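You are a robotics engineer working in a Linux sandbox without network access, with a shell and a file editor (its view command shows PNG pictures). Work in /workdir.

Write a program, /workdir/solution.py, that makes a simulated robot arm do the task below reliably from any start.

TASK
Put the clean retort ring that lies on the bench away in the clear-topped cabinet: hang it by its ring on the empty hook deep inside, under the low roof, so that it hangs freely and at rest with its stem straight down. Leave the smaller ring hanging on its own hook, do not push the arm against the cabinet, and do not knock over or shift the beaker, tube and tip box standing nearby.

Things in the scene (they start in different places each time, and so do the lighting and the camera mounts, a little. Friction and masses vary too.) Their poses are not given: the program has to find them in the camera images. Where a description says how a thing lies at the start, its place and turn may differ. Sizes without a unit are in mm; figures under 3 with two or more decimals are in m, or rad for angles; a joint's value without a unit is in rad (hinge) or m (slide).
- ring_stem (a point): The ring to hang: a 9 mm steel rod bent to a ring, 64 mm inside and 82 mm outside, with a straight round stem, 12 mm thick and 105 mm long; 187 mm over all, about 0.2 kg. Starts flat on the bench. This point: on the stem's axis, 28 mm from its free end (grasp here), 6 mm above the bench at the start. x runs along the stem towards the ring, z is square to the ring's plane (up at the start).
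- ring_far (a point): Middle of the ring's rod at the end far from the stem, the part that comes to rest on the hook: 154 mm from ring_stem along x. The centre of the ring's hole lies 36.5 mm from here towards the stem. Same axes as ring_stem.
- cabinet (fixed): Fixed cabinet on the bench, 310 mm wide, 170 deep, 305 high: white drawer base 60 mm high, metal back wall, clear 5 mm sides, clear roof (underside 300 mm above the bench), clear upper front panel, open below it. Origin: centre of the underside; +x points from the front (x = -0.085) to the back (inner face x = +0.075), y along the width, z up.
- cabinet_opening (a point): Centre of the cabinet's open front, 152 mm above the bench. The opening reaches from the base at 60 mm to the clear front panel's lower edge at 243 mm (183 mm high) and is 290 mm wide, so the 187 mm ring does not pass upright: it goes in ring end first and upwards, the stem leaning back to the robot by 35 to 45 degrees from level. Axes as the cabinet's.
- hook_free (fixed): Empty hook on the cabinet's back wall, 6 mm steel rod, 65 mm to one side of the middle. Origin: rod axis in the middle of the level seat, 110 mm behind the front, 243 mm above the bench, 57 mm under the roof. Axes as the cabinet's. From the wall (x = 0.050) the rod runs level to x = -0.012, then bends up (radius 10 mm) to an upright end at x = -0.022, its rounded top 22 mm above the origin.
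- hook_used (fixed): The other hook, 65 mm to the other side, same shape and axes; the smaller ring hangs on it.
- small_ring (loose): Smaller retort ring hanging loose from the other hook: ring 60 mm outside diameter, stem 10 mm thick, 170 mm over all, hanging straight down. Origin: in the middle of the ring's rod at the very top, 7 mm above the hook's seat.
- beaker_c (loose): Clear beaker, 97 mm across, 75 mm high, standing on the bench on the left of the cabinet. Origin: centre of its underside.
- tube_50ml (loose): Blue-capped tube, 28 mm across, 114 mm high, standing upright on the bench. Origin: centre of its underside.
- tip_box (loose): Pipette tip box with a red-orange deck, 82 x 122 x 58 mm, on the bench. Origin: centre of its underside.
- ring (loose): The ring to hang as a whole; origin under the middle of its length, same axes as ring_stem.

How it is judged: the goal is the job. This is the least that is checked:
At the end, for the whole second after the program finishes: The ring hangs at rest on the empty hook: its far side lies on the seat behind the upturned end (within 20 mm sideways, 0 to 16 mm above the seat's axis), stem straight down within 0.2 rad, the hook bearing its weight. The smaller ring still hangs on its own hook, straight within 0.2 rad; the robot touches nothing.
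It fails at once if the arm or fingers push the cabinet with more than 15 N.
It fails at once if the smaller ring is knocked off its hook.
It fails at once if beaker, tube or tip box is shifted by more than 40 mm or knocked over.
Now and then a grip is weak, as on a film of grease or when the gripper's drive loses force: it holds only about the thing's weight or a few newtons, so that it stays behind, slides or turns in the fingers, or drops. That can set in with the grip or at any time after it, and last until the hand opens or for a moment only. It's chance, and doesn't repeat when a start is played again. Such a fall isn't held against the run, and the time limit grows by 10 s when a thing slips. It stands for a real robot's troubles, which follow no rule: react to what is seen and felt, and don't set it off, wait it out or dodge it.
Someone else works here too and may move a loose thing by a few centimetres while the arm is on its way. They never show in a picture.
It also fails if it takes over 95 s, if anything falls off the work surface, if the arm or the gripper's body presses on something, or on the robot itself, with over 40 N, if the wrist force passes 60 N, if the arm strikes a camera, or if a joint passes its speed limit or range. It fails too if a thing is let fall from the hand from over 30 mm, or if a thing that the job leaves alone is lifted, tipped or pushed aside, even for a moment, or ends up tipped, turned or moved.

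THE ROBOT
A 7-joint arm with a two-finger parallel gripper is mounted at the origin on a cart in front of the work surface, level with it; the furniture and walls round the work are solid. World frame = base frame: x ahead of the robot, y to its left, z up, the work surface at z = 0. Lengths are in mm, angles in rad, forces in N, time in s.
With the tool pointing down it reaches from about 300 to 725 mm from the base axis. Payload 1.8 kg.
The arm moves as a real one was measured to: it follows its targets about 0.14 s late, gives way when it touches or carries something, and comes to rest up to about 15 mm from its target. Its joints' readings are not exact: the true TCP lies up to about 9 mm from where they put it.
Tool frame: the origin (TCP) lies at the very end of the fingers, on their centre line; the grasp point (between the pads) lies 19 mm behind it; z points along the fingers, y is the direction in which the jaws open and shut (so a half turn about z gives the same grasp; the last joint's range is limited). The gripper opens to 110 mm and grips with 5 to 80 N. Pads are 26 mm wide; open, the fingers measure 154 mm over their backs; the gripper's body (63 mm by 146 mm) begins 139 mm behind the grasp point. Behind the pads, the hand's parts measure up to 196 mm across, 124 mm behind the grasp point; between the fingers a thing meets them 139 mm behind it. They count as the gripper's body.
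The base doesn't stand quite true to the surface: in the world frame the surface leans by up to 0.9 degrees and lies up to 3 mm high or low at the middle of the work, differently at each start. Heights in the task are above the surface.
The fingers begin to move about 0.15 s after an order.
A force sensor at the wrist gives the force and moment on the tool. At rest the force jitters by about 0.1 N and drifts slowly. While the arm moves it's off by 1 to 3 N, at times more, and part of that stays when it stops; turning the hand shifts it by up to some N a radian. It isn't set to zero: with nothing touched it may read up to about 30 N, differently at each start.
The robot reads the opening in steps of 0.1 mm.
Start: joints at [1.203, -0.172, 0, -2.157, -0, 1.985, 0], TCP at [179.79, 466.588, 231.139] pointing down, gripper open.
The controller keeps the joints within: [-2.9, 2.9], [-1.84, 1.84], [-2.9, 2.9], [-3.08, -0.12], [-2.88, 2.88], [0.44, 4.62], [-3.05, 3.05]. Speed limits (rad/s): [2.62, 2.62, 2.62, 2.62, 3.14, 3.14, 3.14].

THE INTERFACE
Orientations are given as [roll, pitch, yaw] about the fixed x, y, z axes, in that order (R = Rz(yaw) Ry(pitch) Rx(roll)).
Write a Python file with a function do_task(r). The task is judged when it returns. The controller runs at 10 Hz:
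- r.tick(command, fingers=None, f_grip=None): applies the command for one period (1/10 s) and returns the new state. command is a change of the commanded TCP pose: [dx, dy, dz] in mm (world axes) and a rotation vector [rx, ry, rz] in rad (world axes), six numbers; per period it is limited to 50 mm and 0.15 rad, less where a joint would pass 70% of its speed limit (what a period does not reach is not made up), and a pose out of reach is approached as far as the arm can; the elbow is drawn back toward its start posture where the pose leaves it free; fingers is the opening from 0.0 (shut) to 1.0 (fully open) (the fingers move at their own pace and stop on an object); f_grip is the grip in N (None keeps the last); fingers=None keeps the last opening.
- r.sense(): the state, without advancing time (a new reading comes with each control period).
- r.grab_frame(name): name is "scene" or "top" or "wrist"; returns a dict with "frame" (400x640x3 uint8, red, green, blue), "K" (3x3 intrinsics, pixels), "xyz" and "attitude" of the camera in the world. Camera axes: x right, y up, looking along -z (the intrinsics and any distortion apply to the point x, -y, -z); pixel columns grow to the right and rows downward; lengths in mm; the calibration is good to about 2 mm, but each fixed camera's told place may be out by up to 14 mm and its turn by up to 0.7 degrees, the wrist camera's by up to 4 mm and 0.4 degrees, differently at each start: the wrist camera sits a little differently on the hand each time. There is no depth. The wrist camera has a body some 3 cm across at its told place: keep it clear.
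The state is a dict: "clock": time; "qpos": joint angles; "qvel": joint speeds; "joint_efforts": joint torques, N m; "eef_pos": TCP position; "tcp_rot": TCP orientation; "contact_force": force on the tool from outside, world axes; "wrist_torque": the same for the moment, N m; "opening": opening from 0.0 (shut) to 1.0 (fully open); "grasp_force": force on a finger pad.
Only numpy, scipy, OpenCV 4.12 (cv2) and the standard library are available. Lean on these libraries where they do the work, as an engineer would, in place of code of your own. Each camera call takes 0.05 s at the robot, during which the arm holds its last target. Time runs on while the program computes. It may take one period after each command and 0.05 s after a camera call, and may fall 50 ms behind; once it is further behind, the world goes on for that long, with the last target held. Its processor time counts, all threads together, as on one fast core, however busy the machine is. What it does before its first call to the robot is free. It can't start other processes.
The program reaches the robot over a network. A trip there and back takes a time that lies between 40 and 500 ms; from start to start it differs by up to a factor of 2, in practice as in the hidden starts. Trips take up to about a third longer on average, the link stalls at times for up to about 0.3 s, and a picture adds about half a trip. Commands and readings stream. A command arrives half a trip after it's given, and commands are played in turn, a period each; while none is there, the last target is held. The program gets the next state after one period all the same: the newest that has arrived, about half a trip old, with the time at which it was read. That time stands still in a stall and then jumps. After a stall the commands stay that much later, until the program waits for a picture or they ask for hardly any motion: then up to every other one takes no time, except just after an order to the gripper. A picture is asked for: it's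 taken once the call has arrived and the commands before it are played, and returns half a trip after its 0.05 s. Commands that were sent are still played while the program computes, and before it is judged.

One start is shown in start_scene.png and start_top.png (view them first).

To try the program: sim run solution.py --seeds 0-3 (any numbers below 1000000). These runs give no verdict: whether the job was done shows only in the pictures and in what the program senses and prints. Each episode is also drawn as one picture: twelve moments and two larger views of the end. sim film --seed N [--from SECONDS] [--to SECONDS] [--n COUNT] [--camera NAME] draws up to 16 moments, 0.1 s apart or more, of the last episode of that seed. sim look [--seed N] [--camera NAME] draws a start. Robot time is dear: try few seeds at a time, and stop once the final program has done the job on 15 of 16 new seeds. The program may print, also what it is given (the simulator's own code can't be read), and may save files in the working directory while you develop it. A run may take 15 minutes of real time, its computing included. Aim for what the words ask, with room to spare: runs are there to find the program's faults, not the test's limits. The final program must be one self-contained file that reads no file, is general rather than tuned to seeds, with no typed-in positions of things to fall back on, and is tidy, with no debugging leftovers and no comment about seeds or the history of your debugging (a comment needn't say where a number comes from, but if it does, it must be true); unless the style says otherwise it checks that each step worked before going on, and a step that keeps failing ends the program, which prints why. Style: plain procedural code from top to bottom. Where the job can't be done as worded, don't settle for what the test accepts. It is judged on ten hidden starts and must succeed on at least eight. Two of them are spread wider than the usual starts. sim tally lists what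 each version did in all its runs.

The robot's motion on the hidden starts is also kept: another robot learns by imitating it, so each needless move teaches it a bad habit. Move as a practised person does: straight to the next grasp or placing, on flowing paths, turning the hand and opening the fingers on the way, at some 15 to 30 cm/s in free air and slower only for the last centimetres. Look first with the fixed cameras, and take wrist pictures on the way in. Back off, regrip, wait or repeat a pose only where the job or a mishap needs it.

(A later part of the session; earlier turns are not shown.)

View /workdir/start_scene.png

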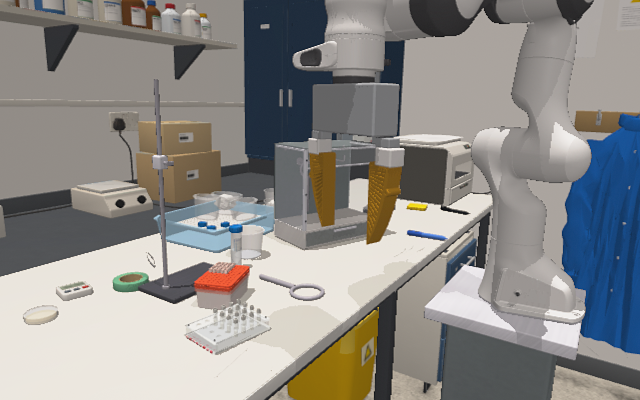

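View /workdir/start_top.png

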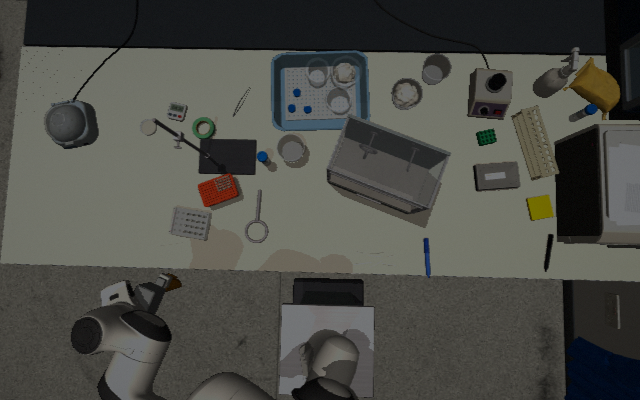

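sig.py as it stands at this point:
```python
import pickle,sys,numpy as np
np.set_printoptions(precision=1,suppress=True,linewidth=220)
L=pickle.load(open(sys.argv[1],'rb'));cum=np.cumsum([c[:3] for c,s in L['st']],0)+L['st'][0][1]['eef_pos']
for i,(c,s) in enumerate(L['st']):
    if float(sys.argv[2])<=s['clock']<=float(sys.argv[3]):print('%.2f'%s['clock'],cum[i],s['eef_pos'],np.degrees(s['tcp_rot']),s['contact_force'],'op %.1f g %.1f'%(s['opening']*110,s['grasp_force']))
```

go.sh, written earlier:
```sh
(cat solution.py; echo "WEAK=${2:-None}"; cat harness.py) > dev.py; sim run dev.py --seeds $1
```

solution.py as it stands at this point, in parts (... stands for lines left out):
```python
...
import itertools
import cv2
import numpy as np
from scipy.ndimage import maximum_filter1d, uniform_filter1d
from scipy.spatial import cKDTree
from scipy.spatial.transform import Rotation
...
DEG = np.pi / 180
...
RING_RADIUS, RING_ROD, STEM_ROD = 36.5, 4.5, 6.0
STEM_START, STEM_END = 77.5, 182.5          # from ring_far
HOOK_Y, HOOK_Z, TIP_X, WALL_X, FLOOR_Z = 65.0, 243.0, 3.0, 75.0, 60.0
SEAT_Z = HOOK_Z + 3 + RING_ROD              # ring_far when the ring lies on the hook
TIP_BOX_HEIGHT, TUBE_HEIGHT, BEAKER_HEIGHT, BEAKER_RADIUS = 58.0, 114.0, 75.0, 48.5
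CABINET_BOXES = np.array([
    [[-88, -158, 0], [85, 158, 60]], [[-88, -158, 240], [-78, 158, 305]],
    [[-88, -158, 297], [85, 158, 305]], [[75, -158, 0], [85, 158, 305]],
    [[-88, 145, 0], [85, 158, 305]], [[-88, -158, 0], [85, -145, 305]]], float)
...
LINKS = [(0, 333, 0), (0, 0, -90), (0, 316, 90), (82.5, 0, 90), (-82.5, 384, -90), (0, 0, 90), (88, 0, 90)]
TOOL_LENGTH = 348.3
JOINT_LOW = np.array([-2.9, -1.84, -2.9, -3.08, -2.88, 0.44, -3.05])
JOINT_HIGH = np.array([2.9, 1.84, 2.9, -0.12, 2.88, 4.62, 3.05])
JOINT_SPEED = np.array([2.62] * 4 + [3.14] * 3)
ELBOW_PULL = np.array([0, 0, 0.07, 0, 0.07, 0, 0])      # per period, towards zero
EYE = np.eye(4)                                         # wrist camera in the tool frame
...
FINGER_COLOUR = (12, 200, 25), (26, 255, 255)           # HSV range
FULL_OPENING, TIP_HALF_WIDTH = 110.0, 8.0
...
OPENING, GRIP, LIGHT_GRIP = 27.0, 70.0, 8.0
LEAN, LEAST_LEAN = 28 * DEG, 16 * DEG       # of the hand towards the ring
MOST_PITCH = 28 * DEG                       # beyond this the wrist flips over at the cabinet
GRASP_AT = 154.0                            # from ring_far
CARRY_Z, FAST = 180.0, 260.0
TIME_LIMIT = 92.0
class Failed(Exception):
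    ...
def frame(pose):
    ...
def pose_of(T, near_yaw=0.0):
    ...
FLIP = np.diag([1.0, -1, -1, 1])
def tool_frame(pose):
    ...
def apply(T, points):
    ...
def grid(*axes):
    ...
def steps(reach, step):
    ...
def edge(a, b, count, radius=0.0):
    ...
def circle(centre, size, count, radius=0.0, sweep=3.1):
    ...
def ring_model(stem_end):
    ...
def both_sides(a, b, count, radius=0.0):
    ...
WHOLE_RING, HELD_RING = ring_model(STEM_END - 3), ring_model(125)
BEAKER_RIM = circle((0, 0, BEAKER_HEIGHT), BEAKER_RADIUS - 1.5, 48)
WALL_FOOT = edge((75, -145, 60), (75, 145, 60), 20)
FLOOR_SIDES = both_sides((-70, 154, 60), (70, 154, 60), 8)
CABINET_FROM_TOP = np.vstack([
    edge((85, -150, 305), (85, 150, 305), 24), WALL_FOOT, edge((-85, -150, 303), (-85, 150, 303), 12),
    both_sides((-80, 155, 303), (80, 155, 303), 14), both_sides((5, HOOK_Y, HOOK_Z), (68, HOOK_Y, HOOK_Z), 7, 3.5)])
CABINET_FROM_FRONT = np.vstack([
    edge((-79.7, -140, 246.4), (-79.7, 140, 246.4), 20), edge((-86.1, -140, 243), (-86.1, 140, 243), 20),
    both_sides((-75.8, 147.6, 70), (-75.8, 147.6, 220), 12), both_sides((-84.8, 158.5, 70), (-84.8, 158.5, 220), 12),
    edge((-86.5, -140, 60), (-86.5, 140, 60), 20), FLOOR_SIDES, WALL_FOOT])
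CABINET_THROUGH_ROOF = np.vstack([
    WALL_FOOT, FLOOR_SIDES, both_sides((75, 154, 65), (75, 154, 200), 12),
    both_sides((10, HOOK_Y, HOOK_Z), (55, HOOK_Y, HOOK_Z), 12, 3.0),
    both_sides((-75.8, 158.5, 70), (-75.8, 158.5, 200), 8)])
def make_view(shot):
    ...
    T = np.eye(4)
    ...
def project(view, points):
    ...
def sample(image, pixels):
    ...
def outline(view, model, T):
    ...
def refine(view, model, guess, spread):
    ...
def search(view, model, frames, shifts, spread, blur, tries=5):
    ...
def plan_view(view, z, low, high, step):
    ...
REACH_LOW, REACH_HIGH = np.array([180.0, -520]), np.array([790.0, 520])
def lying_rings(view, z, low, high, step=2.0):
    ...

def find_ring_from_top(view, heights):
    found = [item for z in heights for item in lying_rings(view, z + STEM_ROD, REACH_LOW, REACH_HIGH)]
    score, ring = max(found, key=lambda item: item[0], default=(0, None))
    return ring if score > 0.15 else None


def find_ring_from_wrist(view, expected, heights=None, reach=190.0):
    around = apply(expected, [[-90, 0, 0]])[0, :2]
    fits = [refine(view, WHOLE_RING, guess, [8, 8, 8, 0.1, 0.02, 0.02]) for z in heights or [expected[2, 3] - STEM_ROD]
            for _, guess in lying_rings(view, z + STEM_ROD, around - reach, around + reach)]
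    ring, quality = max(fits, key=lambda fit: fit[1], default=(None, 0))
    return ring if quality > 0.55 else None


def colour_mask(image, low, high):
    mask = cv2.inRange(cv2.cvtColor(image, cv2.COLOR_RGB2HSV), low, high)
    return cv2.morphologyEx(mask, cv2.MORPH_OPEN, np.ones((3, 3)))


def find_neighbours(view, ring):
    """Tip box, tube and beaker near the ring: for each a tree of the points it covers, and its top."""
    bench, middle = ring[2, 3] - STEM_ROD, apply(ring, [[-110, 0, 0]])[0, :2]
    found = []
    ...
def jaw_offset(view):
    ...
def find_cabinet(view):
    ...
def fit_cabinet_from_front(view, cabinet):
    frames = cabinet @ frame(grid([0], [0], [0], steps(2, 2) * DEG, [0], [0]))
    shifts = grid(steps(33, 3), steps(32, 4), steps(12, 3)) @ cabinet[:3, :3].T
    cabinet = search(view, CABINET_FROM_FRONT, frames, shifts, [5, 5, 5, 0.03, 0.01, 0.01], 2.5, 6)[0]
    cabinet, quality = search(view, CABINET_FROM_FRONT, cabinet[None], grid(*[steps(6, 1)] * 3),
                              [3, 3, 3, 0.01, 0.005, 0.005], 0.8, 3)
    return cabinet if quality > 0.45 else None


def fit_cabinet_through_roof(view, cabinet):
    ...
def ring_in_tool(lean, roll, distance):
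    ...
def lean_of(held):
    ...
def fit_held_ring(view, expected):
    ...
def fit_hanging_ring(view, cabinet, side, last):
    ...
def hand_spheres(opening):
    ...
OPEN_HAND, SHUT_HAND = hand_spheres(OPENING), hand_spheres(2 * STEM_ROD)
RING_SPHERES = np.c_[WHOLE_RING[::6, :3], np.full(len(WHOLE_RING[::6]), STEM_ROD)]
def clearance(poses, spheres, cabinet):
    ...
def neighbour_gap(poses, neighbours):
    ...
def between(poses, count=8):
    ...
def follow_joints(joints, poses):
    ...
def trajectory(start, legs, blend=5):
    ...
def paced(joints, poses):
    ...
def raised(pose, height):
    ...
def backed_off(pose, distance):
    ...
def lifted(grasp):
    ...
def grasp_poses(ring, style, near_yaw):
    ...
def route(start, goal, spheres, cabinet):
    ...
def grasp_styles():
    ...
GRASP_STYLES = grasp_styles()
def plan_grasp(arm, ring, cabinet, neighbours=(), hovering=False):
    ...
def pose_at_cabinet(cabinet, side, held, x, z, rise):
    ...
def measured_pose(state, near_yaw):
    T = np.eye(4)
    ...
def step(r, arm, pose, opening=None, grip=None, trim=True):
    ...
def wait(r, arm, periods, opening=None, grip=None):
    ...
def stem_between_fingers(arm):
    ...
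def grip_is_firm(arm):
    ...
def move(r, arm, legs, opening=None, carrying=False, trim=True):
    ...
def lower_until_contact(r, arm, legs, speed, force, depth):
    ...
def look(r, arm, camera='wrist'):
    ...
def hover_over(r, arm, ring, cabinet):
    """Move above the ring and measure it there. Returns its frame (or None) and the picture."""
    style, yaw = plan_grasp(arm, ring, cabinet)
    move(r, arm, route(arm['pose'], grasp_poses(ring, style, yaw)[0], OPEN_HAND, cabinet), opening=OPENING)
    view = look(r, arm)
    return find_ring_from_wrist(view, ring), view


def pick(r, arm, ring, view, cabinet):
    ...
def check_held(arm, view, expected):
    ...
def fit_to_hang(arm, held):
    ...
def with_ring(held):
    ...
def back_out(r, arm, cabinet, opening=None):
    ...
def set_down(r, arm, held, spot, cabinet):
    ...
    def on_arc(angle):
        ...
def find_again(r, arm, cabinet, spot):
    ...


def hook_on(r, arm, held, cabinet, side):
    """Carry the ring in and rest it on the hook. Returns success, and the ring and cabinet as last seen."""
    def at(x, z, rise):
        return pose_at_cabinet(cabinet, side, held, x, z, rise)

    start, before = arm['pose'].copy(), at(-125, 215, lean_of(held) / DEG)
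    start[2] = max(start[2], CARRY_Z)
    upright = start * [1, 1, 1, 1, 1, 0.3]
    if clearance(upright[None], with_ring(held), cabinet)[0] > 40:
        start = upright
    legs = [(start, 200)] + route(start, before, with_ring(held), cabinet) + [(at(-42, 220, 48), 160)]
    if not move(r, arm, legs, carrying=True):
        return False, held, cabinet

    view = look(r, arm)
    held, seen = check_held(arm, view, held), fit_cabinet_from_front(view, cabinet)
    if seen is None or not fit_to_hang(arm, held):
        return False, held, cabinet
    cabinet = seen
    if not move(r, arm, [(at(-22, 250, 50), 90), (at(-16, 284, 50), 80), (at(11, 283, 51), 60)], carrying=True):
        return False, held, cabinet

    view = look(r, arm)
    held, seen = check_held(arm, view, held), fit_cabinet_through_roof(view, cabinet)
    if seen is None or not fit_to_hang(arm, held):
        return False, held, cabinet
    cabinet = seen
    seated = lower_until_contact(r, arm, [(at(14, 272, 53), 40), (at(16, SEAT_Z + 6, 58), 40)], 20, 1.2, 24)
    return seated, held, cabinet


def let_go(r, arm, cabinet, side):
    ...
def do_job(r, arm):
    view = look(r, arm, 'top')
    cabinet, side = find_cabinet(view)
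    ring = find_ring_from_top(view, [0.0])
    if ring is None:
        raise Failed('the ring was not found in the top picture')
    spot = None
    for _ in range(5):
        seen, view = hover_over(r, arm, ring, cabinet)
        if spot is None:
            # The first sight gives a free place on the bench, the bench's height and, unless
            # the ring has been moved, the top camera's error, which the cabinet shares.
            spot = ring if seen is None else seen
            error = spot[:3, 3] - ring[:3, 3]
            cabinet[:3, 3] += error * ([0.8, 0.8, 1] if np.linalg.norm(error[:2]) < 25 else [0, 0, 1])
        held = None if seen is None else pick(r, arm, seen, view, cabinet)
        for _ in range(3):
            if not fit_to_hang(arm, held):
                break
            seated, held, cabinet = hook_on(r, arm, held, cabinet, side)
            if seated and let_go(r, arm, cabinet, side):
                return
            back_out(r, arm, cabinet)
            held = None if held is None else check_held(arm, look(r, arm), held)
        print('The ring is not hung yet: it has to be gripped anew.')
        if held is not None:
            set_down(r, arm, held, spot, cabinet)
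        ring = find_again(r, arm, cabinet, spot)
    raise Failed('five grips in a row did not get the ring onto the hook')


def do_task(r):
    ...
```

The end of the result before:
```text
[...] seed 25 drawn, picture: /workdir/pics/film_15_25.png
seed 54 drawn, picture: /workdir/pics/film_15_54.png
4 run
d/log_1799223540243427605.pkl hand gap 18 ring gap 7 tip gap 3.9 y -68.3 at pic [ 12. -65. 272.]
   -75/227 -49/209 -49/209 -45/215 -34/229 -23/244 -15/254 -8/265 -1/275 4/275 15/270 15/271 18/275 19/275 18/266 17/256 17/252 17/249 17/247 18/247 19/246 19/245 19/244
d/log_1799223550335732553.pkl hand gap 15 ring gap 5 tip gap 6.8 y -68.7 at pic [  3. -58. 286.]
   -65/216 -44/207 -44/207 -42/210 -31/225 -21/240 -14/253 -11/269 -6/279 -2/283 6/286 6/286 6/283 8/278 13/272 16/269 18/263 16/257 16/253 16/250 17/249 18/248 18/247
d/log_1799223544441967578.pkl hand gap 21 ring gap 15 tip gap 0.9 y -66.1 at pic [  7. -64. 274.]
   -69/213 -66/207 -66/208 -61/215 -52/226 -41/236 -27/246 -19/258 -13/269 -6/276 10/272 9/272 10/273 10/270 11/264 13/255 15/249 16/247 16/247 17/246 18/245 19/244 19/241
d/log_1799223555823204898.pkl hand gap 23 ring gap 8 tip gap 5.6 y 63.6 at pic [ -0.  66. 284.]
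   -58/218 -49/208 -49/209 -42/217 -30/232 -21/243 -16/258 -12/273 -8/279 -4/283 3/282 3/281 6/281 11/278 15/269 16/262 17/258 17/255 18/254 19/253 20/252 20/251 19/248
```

```bash
cd /workdir; sim film --seed 54 --from 18.2 --to 20.5 --n 16 --camera wrist
```

View /workdir/pics/film_15_25.png

```text
picture: /workdir/pics/part_6_54.png
```

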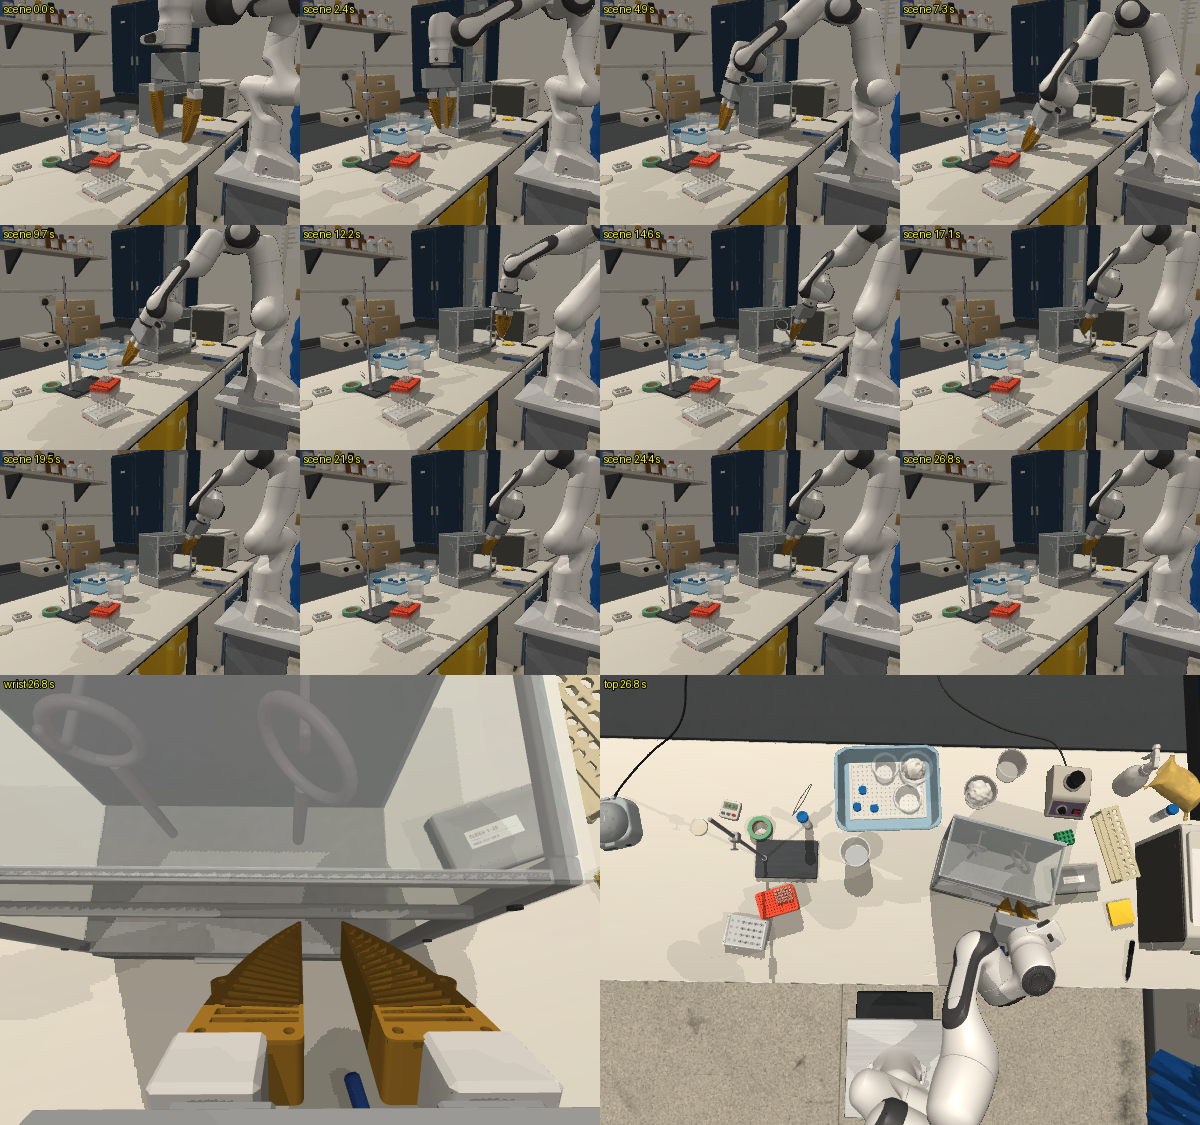

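View /workdir/pics/part_6_54.png

```bash
cd /workdir; python3 - <<'E'
import pickle,glob
from solution import *
np.set_printoptions(precision=2,suppress=True,linewidth=200)
for p in sorted(glob.glob('d/log_*'))[-4:]:
    L=pickle.load(open(p,'rb'));print(p)
    print(np.array([pose_of(e[2]@frame([0,0,0,0,0,-np.pi/2])) for e in L['ev'] if e[0]=='fit_hanging_ring']).T[[0,3,4,5]])
E
python3 sig.py d/log_1799223555823204898.pkl 17 19.2
```

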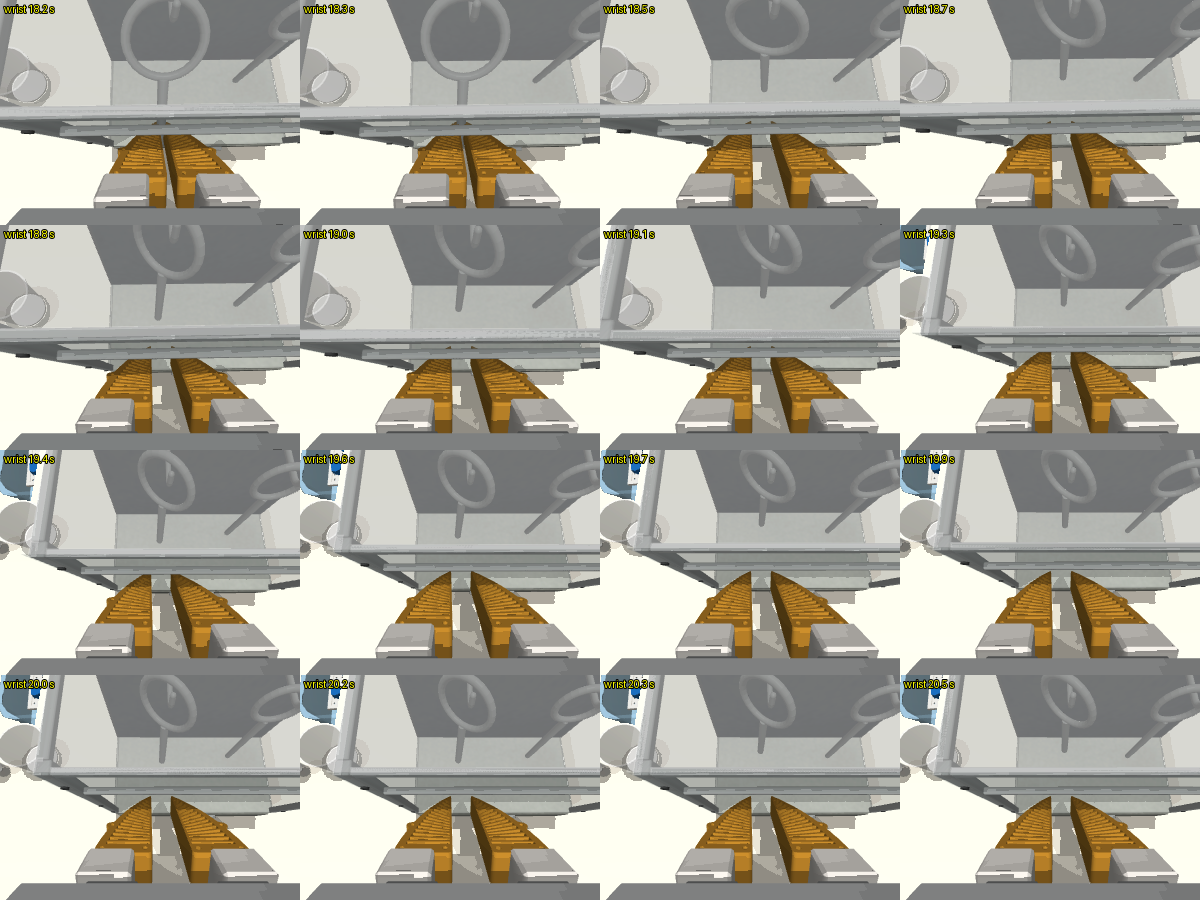

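```text
d/log_1799223540243427605.pkl
[[24.87 25.32 26.18 24.84 25.02 25.12 25.29 25.48 25.46]
 [ 0.59  0.61  0.61  0.64  0.63  0.62  0.62  0.62  0.62]
 [ 0.02  0.03 -0.01 -0.08 -0.08 -0.03 -0.02 -0.02 -0.02]
 [ 0.01 -0.12 -0.09 -0.01  0.03  0.01  0.01  0.01  0.02]]
d/log_1799223544441967578.pkl
[[24.31 24.4  24.71 24.59 24.62 24.12 24.68 24.34 24.77 24.79]
 [-0.75 -0.74 -0.73 -0.72 -0.72 -0.72 -0.73 -0.72 -0.72 -0.73]
 [ 0.02  0.02  0.01  0.03  0.04  0.06  0.07  0.07  0.07  0.07]
 [-0.02 -0.03 -0.05 -0.04 -0.02 -0.    0.01  0.01  0.01  0.01]]
d/log_1799223550335732553.pkl
[[22.46 23.41 24.26 24.47 23.74 23.46 23.28 23.48 23.65 23.44 23.71]
 [ 0.04  0.09  0.15  0.18  0.17  0.14  0.12  0.13  0.14  0.14  0.14]
 [ 0.07  0.07  0.06  0.06  0.05  0.06  0.06  0.06  0.06  0.06  0.06]
 [ 0.05 -0.05 -0.15 -0.11 -0.01  0.05  0.04  0.01  0.01  0.01  0.01]]
d/log_1799223555823204898.pkl
[[28.8  28.78 28.01 27.81 27.72 27.41 27.65 27.48 27.46 27.7  27.72]
 [-0.64 -0.66 -0.65 -0.63 -0.63 -0.62 -0.62 -0.63 -0.62 -0.62 -0.63]
 [-0.05 -0.01  0.03  0.04  0.03  0.01 -0.01 -0.   -0.   -0.   -0.01]
 [-0.05  0.04  0.1   0.08  0.05  0.01 -0.01 -0.   -0.   -0.   -0.  ]]
17.02 [ 558.5 -128.2  146. ] [ 550.8 -132.6  151. ] [179.5 -26.7  -3.5] [-1.9 -6.3 -0.9] op 7.3 g 69.9
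17.11 [ 559.  -127.4  143.7] [ 551.5 -131.2  147.5] [179.7 -26.8  -3.5] [-1.4 -6.5 -0.4] op 7.3 g 69.9
17.22 [ 559.5 -127.   141.8] [ 552.2 -129.   143.5] [179.9 -26.8  -3.5] [-1.8 -6.4 -0.5] op 7.3 g 69.9
17.31 [ 559.5 -127.   139.7] [ 552.9 -127.4  140.8] [180.  -26.9  -3.3] [-1.5 -6.4 -0.1] op 7.3 g 69.9
17.39 [ 559.5 -127.   137.7] [ 553.4 -126.4  138.7] [-180.   -27.1   -3.2] [-2.1 -5.9 -0.4] op 7.3 g 69.9
17.52 [ 559.5 -127.   135.7] [ 553.9 -125.8  136.1] [-180.   -27.3   -3.1] [-2.  -7.   0.3] op 7.3 g 69.9
17.62 [ 559.5 -127.   133.7] [ 554.5 -125.9  134.9] [-180.   -27.4   -3. ] [-1.  -6.7  0.6] op 7.3 g 69.9
17.73 [ 559.5 -127.   131.7] [ 555.3 -126.   134.1] [180.  -27.6  -3. ] [-1.8 -6.5  1.3] op 7.3 g 69.9
17.82 [ 559.5 -127.   129.7] [ 556.1 -126.1  133.4] [-180.   -27.7   -3. ] [-1.6 -6.6  1. ] op 7.3 g 69.9
17.92 [ 559.5 -127.   127.7] [ 556.8 -126.1  132.7] [180.  -27.9  -3. ] [-1.9 -6.5  1.4] op 7.3 g 69.9
18.01 [ 559.5 -127.   125.7] [ 557.5 -126.2  132.1] [180. -28.  -3.] [-1.1 -6.8  1.7] op 7.3 g 69.9
18.11 [ 559.5 -127.   125.7] [ 558.3 -126.3  131.3] [180.  -28.2  -3. ] [-1.4 -6.4  2.5] op 7.3 g 69.9
18.23 [ 559.5 -127.   125.7] [ 559.3 -126.4  130.4] [180.  -28.4  -3. ] [-0.8 -6.2  2.4] op 7.3 g 69.9
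18.31 [ 559.5 -127.   125.7] [ 559.9 -126.5  129.9] [179.9 -28.5  -3. ] [-1.2 -6.9  3. ] op 7.3 g 69.9
18.42 [ 559.1 -127.   126.4] [ 559.7 -126.6  129.1] [179.9 -28.4  -3. ] [-1.7 -6.6  2.6] op 22.5 g 0.0
18.50 [ 557.5 -126.9  129.4] [ 559.1 -126.6  127.9] [179.9 -28.3  -3. ] [-1.7 -6.5  2.3] op 26.2 g 0.0
18.62 [ 554.4 -126.7  135.3] [ 558.6 -126.6  127.1] [179.9 -28.2  -3. ] [-1.6 -6.9  2. ] op 26.9 g 0.0
18.72 [ 550.1 -126.5  143.4] [ 558.6 -126.6  127. ] [179.9 -28.2  -3. ] [-1.4 -6.9  2.2] op 27.0 g 0.0
18.82 [ 545.4 -126.3  152.2] [ 558.6 -126.6  127.1] [179.9 -28.2  -3. ] [-1.5 -6.7  2.1] op 27.0 g 0.0
18.93 [ 541.1 -126.1  160.3] [ 558.9 -126.5  128.8] [179.7 -28.3  -2.6] [-2.1 -6.9  1.9] op 27.0 g 0.0
19.02 [ 538.  -126.   166.2] [ 557.9 -126.4  133.6] [179.6 -28.2  -2.3] [-2.1 -6.7  1.9] op 27.0 g 0.0
19.11 [ 536.4 -125.9  169.1] [ 556.2 -126.4  140.4] [179.7 -28.2  -2.2] [-1.6 -7.2  0.8] op 27.0 g 0.0
```

```bash
cd /workdir; export OMP_NUM_THREADS=1 OPENBLAS_NUM_THREADS=1
python3 - <<'E'
s=open('solution.py').read()
def R(a,b):
    global s
    assert a in s,a
    s=s.replace(a,b)
def F(name,new):
    global s
    a=s.index('def '+name+'(');b=s.index('\n\n\n',a);s=s[:a]+new.strip('\n')+s[b:]
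F('find_ring_from_wrist','''
def find_ring_from_wrist(view, expected, heights=None, reach=190.0):
    around = apply(expected, [[-90, 0, 0]])[0, :2]
    found = [item for z in heights or [expected[2, 3] - STEM_ROD]
             for item in lying_rings(view, z + STEM_ROD, around - reach, around + reach)]
    turns = frame(grid([-RING_RADIUS], [0], [0], steps(9, 1) * DEG, [0], [0])) @ frame([RING_RADIUS, 0, 0, 0, 0, 0])
    fits = [search(view, WHOLE_RING, guess @ turns, grid(steps(6, 1.5), steps(6, 1.5), steps(6, 3)),
                   [5, 5, 6, 0.05, 0.03, 0.03], 0.8, 2)
            for guess in [expected] + [guess for _, guess in sorted(found, key=lambda item: -item[0])[:2]]]
    ring, quality = max(fits, key=lambda fit: fit[1])
    return ring if quality > 0.55 else None
''')
R("""            # The first sight gives a free place on the bench, the bench's height and, unless
            # the ring has been moved, the top camera's error, which the cabinet shares.
""","""            # The first sight gives a free place on the bench, the bench's height and the top camera's
            # error, which the cabinet shares. That is only partly trusted: the ring may have been moved.
""")
R("""            cabinet[:3, 3] += error * ([0.8, 0.8, 1] if np.linalg.norm(error[:2]) < 25 else [0, 0, 1])
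""","""            trust = min(0.7, 10 / (np.linalg.norm(error[:2]) + 1e-6))
            cabinet[:3, 3] += error * [trust, trust, 1]
""")
R("steps(33, 3), steps(32, 4), steps(12, 3)","steps(36, 3), steps(36, 4), steps(12, 3)")
R("at(-125, 215,","at(-125, 205,");R("at(-42, 220, 48)","at(-36, 226, 49)")
R("(at(-22, 250, 50), 90), (at(-16, 284, 50), 80), (at(11, 283, 51), 60)","(at(-22, 252, 50), 90), (at(-18, 285, 50), 80), (at(14, 283, 51), 60)")
R("[(at(14, 272, 53), 40), (at(16, SEAT_Z + 6, 58), 40)], 20, 1.2","[(at(16, 273, 53), 40), (at(16, SEAT_Z + 7, 58), 40)], 18, 1.0")
open('solution.py','w').write(s)
E
cat > t6.py <<'E'
import solution as S,time,pickle,glob,cv2,numpy as np
from solution import *
np.set_printoptions(precision=2,suppress=True,linewidth=200)
Q=[];_s=S.refine
def spy(*a,**k):
    r=_s(*a,**k);Q.append(round(float(r[1]),2));return r
S.refine=spy
for p in sorted(glob.glob('d/log_*'))[-5:]:
    L=pickle.load(open(p,'rb'));print(p)
    for e in [e for e in L['ev'] if e[0]=='find_ring_from_wrist'][:6]:
        Q.clear();t=time.time();r=find_ring_from_wrist(make_view(L['shots'][e[1]][2]),*e[3]);print(None if e[2] is None else pose_of(e[2]),pose_of(r),Q,'%.2f'%(time.time()-t))
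E
python3 t6.py; bash go.sh 2 "(5,999)"; bash go.sh 3 "(28,999)"; bash go.sh 4 "(62,66)"
```

```text
d/log_1799222968909677205.pkl
seed 2: ran (38.15 s, 1.77 s of it while the program computed)
  peaks (forces smoothed over 0.04 s; joint_speed as a share of its limit): {'wrist_N': 16.41, 'joint_speed': 0.57}; upsets: ['ring was moved 19 mm at 2.2 s']
  printed:
      0.0 find_cabinet (array([ 583.75, -234.46,   -0.08]), 1) q0.84
      0.0 find_ring_from_top [442.11 256.65   6.     2.96   0.    -0.  ] 
      0.0 plan_grasp (array([28.,  0.,  0.]), (154.0, False), '') 
      2.7 find_ring_from_wrist [454.57 248.04  -5.37   3.01  -0.     0.02] q0.83
      2.7 plan_grasp (array([28.,  0.,  0.]), (154.0, False), ('gap 14', [47, 103], 'jaw 2.2')) 
      4.3 find_ring_from_wrist [454.48 247.24   1.84   3.     0.05  -0.03] q0.68
      6.0 lower_until_contact (True, 'dz 0.9') 
      [test: weak grip] 6.4083
      7.4 fit_held_ring (array([145.,  -2., -31.]), 'lean 12 roll -2') q0.90
    The ring is not hung yet: it has to be gripped anew.
     10.0 lower_until_contact (True, 'dz 5.1') 
     10.5 set_down None 
     12.2 find_ring_from_wrist [451.14 243.26  -4.52   3.04  -0.     0.01] q0.83
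     12.2 find_again [451.14 243.26  -4.52   3.04  -0.     0.01] q0.83
     12.2 plan_grasp (array([28.,  0.,  0.]), (154.0, False), '') 
     13.3 find_ring_from_wrist [451.56 243.25  -3.6    3.04  -0.     0.02] q0.83
     13.3 plan_grasp (array([28.,  0.,  0.]), (154.0, False), ('gap 13', [48, 104], 'jaw 2.2')) 
     14.8 find_ring_from_wrist [454.   241.88   0.77   3.05   0.05  -0.03] q0.67
     16.6 lower_until_contact (True, 'dz 2.7') 
     17.9 fit_held_ring (array([137.,  -1., -68.]), 'lean 27 roll 1') q0.89
     22.8 fit_held_ring (array([137.,  -1., -68.]), 'lean 26 roll 1') q0.76
     22.8 fit_cabinet_from_front [ 579.46 -235.34    1.93   -0.08    0.      0.02] q0.71
     25.0 fit_held_ring (array([137.,  -1., -69.]), 'lean 26 roll 0') q0.79
     25.0 fit_cabinet_through_roof [ 578.1  -234.12    4.78   -0.07    0.01    0.01] q0.52
     27.8 lower_until_contact (True, 'dz -11.0') 
    Done: the ring hangs at rest on the hook.
    hang fits 12 none 0 last [ 22.41  64.69 248.44   0.08   0.    -0.  ]
    d/log_1799223705655765387.pkl
seed 2 drawn, picture: /workdir/pics/film_16_2.png
1 run
seed 3: ran (37.59 s, 1.62 s of it while the program computed)
  peaks (forces smoothed over 0.04 s; joint_speed as a share of its limit): {'wrist_N': 14.48, 'joint_speed': 0.4}; upsets: ['ring was moved 25 mm at 1.6 s']
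  printed:
      0.0 find_cabinet (array([ 569.65, -235.47,   -0.17]), -1) q0.82
      0.0 find_ring_from_top [503.07 225.12   6.     1.02   0.    -0.  ] 
      0.0 plan_grasp (array([28.,  0.,  0.]), (154.0, False), '') 
      2.5 find_ring_from_wrist [494.97 265.39   3.15   1.03  -0.01  -0.02] q0.81
      2.5 plan_grasp (array([28.,  0.,  0.]), (154.0, False), ('gap 50', [], 'jaw 1.4')) 
      4.1 find_ring_from_wrist [494.45 267.07   8.4    1.04  -0.01   0.03] q0.89
      6.3 lower_until_contact (True, 'dz -2.4') 
      7.7 fit_held_ring (array([133.,  -1., -74.]), 'lean 30 roll -1') q0.86
      [test: weak grip] 9.3167
      9.5 move aborted 9.815384615384616 5.618790672160685 [ 2.14 -1.81 -0.36]
      9.5 fit_held_ring (array([101.,   2., 115.]), 'lean -47 roll -1') q0.89
    The ring is not hung yet: it has to be gripped anew.
     16.6 lower_until_contact (True, 'dz -13.6') 
     17.1 set_down None 
     18.9 find_ring_from_wrist [679.09 119.59  59.39  -1.05  -0.02   0.01] q0.62
     18.9 find_again [679.09 119.59  59.39  -1.05  -0.02   0.01] q0.62
     18.9 plan_grasp (array([28.,  0.,  0.]), (154.0, False), '') 
     21.5 find_ring_from_wrist None q0.44
    The ring is not hung yet: it has to be gripped anew.
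     22.8 find_ring_from_wrist None q0.48
     22.8 find_ring_from_top [408.96 426.49   3.15   1.54   0.    -0.  ] 
     22.8 find_again [408.96 426.49   3.15   1.54   0.    -0.  ] 
     22.8 plan_grasp (array([28.,  0.,  0.]), (154.0, False), '') 
     26.1 find_ring_from_wrist None q0.18
    The ring is not hung yet: it has to be gripped anew.
     27.4 find_ring_from_wrist None q0.49
     27.4 find_ring_from_top [819.12 155.07   3.15   0.55   0.    -0.  ] 
     27.4 find_again [819.12 155.07   3.15   0.55   0.    -0.  ] 
     27.4 plan_grasp (array([20.,  0.,  7.]), (154.0, False), '') 
     30.2 find_ring_from_wrist None q0.29
    The ring is not hung yet: it has to be gripped anew.
     31.6 find_ring_from_wrist None q0.41
     31.6 find_ring_from_top [510.05 177.71  63.15   0.16   0.    -0.  ] 
     31.6 find_again [510.05 177.71  63.15   0.16   0.    -0.  ] 
     31.6 plan_grasp (array([28.,  0.,  0.]), (154.0, False), '') 
     34.2 find_ring_from_wrist None q0.13
    The ring is not hung yet: it has to be gripped anew.
     35.5 find_ring_from_wrist None q0.34
     35.5 find_ring_from_top [818.61 155.88   3.15   0.58   0.    -0.  ] 
     35.5 find_again [818.61 155.88   3.15   0.58   0.    -0.  ] 
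    Stopped: five grips in a row did not get the ring onto the hook
    d/log_1799223749807691927.pkl
seed 3 drawn, picture: /workdir/pics/film_17_3.png
1 run
seed 4: stopped at 15.97 s: joint 6 passed its speed limit (15.97 s, 0.53 s of it while the program computed)
  peaks (forces smoothed over 0.04 s; joint_speed as a share of its limit): {'wrist_N': 51.25, 'joint_speed': 1.3}
  printed:
      0.0 find_cabinet (array([ 543.54, -232.68,   -0.22]), 1) q0.80
      0.0 find_ring_from_top [379.91 392.45   6.     1.52   0.    -0.  ] 
      0.0 plan_grasp (array([28.,  0.,  0.]), (154.0, False), '') 
      1.9 find_ring_from_wrist [392.47 398.64  12.31   1.51   0.    -0.01] q0.87
      1.9 plan_grasp (array([28.,  0.,  0.]), (154.0, False), ('gap 50', [64, 81], 'jaw 0.0')) 
      3.4 find_ring_from_wrist [391.61 397.83   7.98   1.51   0.02  -0.02] q0.95
      5.7 lower_until_contact (True, 'dz -3.3') 
      7.2 fit_held_ring (array([135.,  -1., -69.]), 'lean 27 roll 1') q0.90
     11.0 fit_held_ring (array([135.,  -0., -70.]), 'lean 27 roll 2') q0.77
     11.0 fit_cabinet_from_front [ 565.51 -242.31    5.65   -0.2    -0.01   -0.01] q0.69
      [test: weak grip] 12.5083
     12.7 move aborted 9.930859728506789 4.982781051658094 [-5.89  0.88 -3.55]
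     14.3 fit_held_ring (array([150.,  -0., -20.]), 'lean 4 roll -1') q0.82
    The ring is not hung yet: it has to be gripped anew.
    d/log_1799223775353276328.pkl
seed 4 drawn, picture: /workdir/pics/film_18_4.png
1 run
Traceback (most recent call last):
  File "/workdir/t6.py", line 11, in <module>
    Q.clear();t=time.time();r=find_ring_from_wrist(make_view(L['shots'][e[1]][2]),*e[3]);print(None if e[2] is None else pose_of(e[2]),pose_of(r),Q,'%.2f'%(time.time()-t))
                              ~~~~~~~~~~~~~~~~~~~~^^^^^^^^^^^^^^^^^^^^^^^^^^^^^^^^^^^^^^
  File "/workdir/solution.py", line 256, in find_ring_from_wrist
    around = apply(expected, [[-90, 0, 0]])[0, :2]
             ~~~~~^^^^^^^^^^^^^^^^^^^^^^^^^
  File "/workdir/solution.py", line 84, in apply
    return np.asarray(points, float) @ np.swapaxes(T[..., :3, :3], -1, -2) + T[..., None, :3, 3]
                                                   ~^^^^^^^^^^^^^
IndexError: too many indices for array: array is 1-dimensional, but 2 were indexed
```

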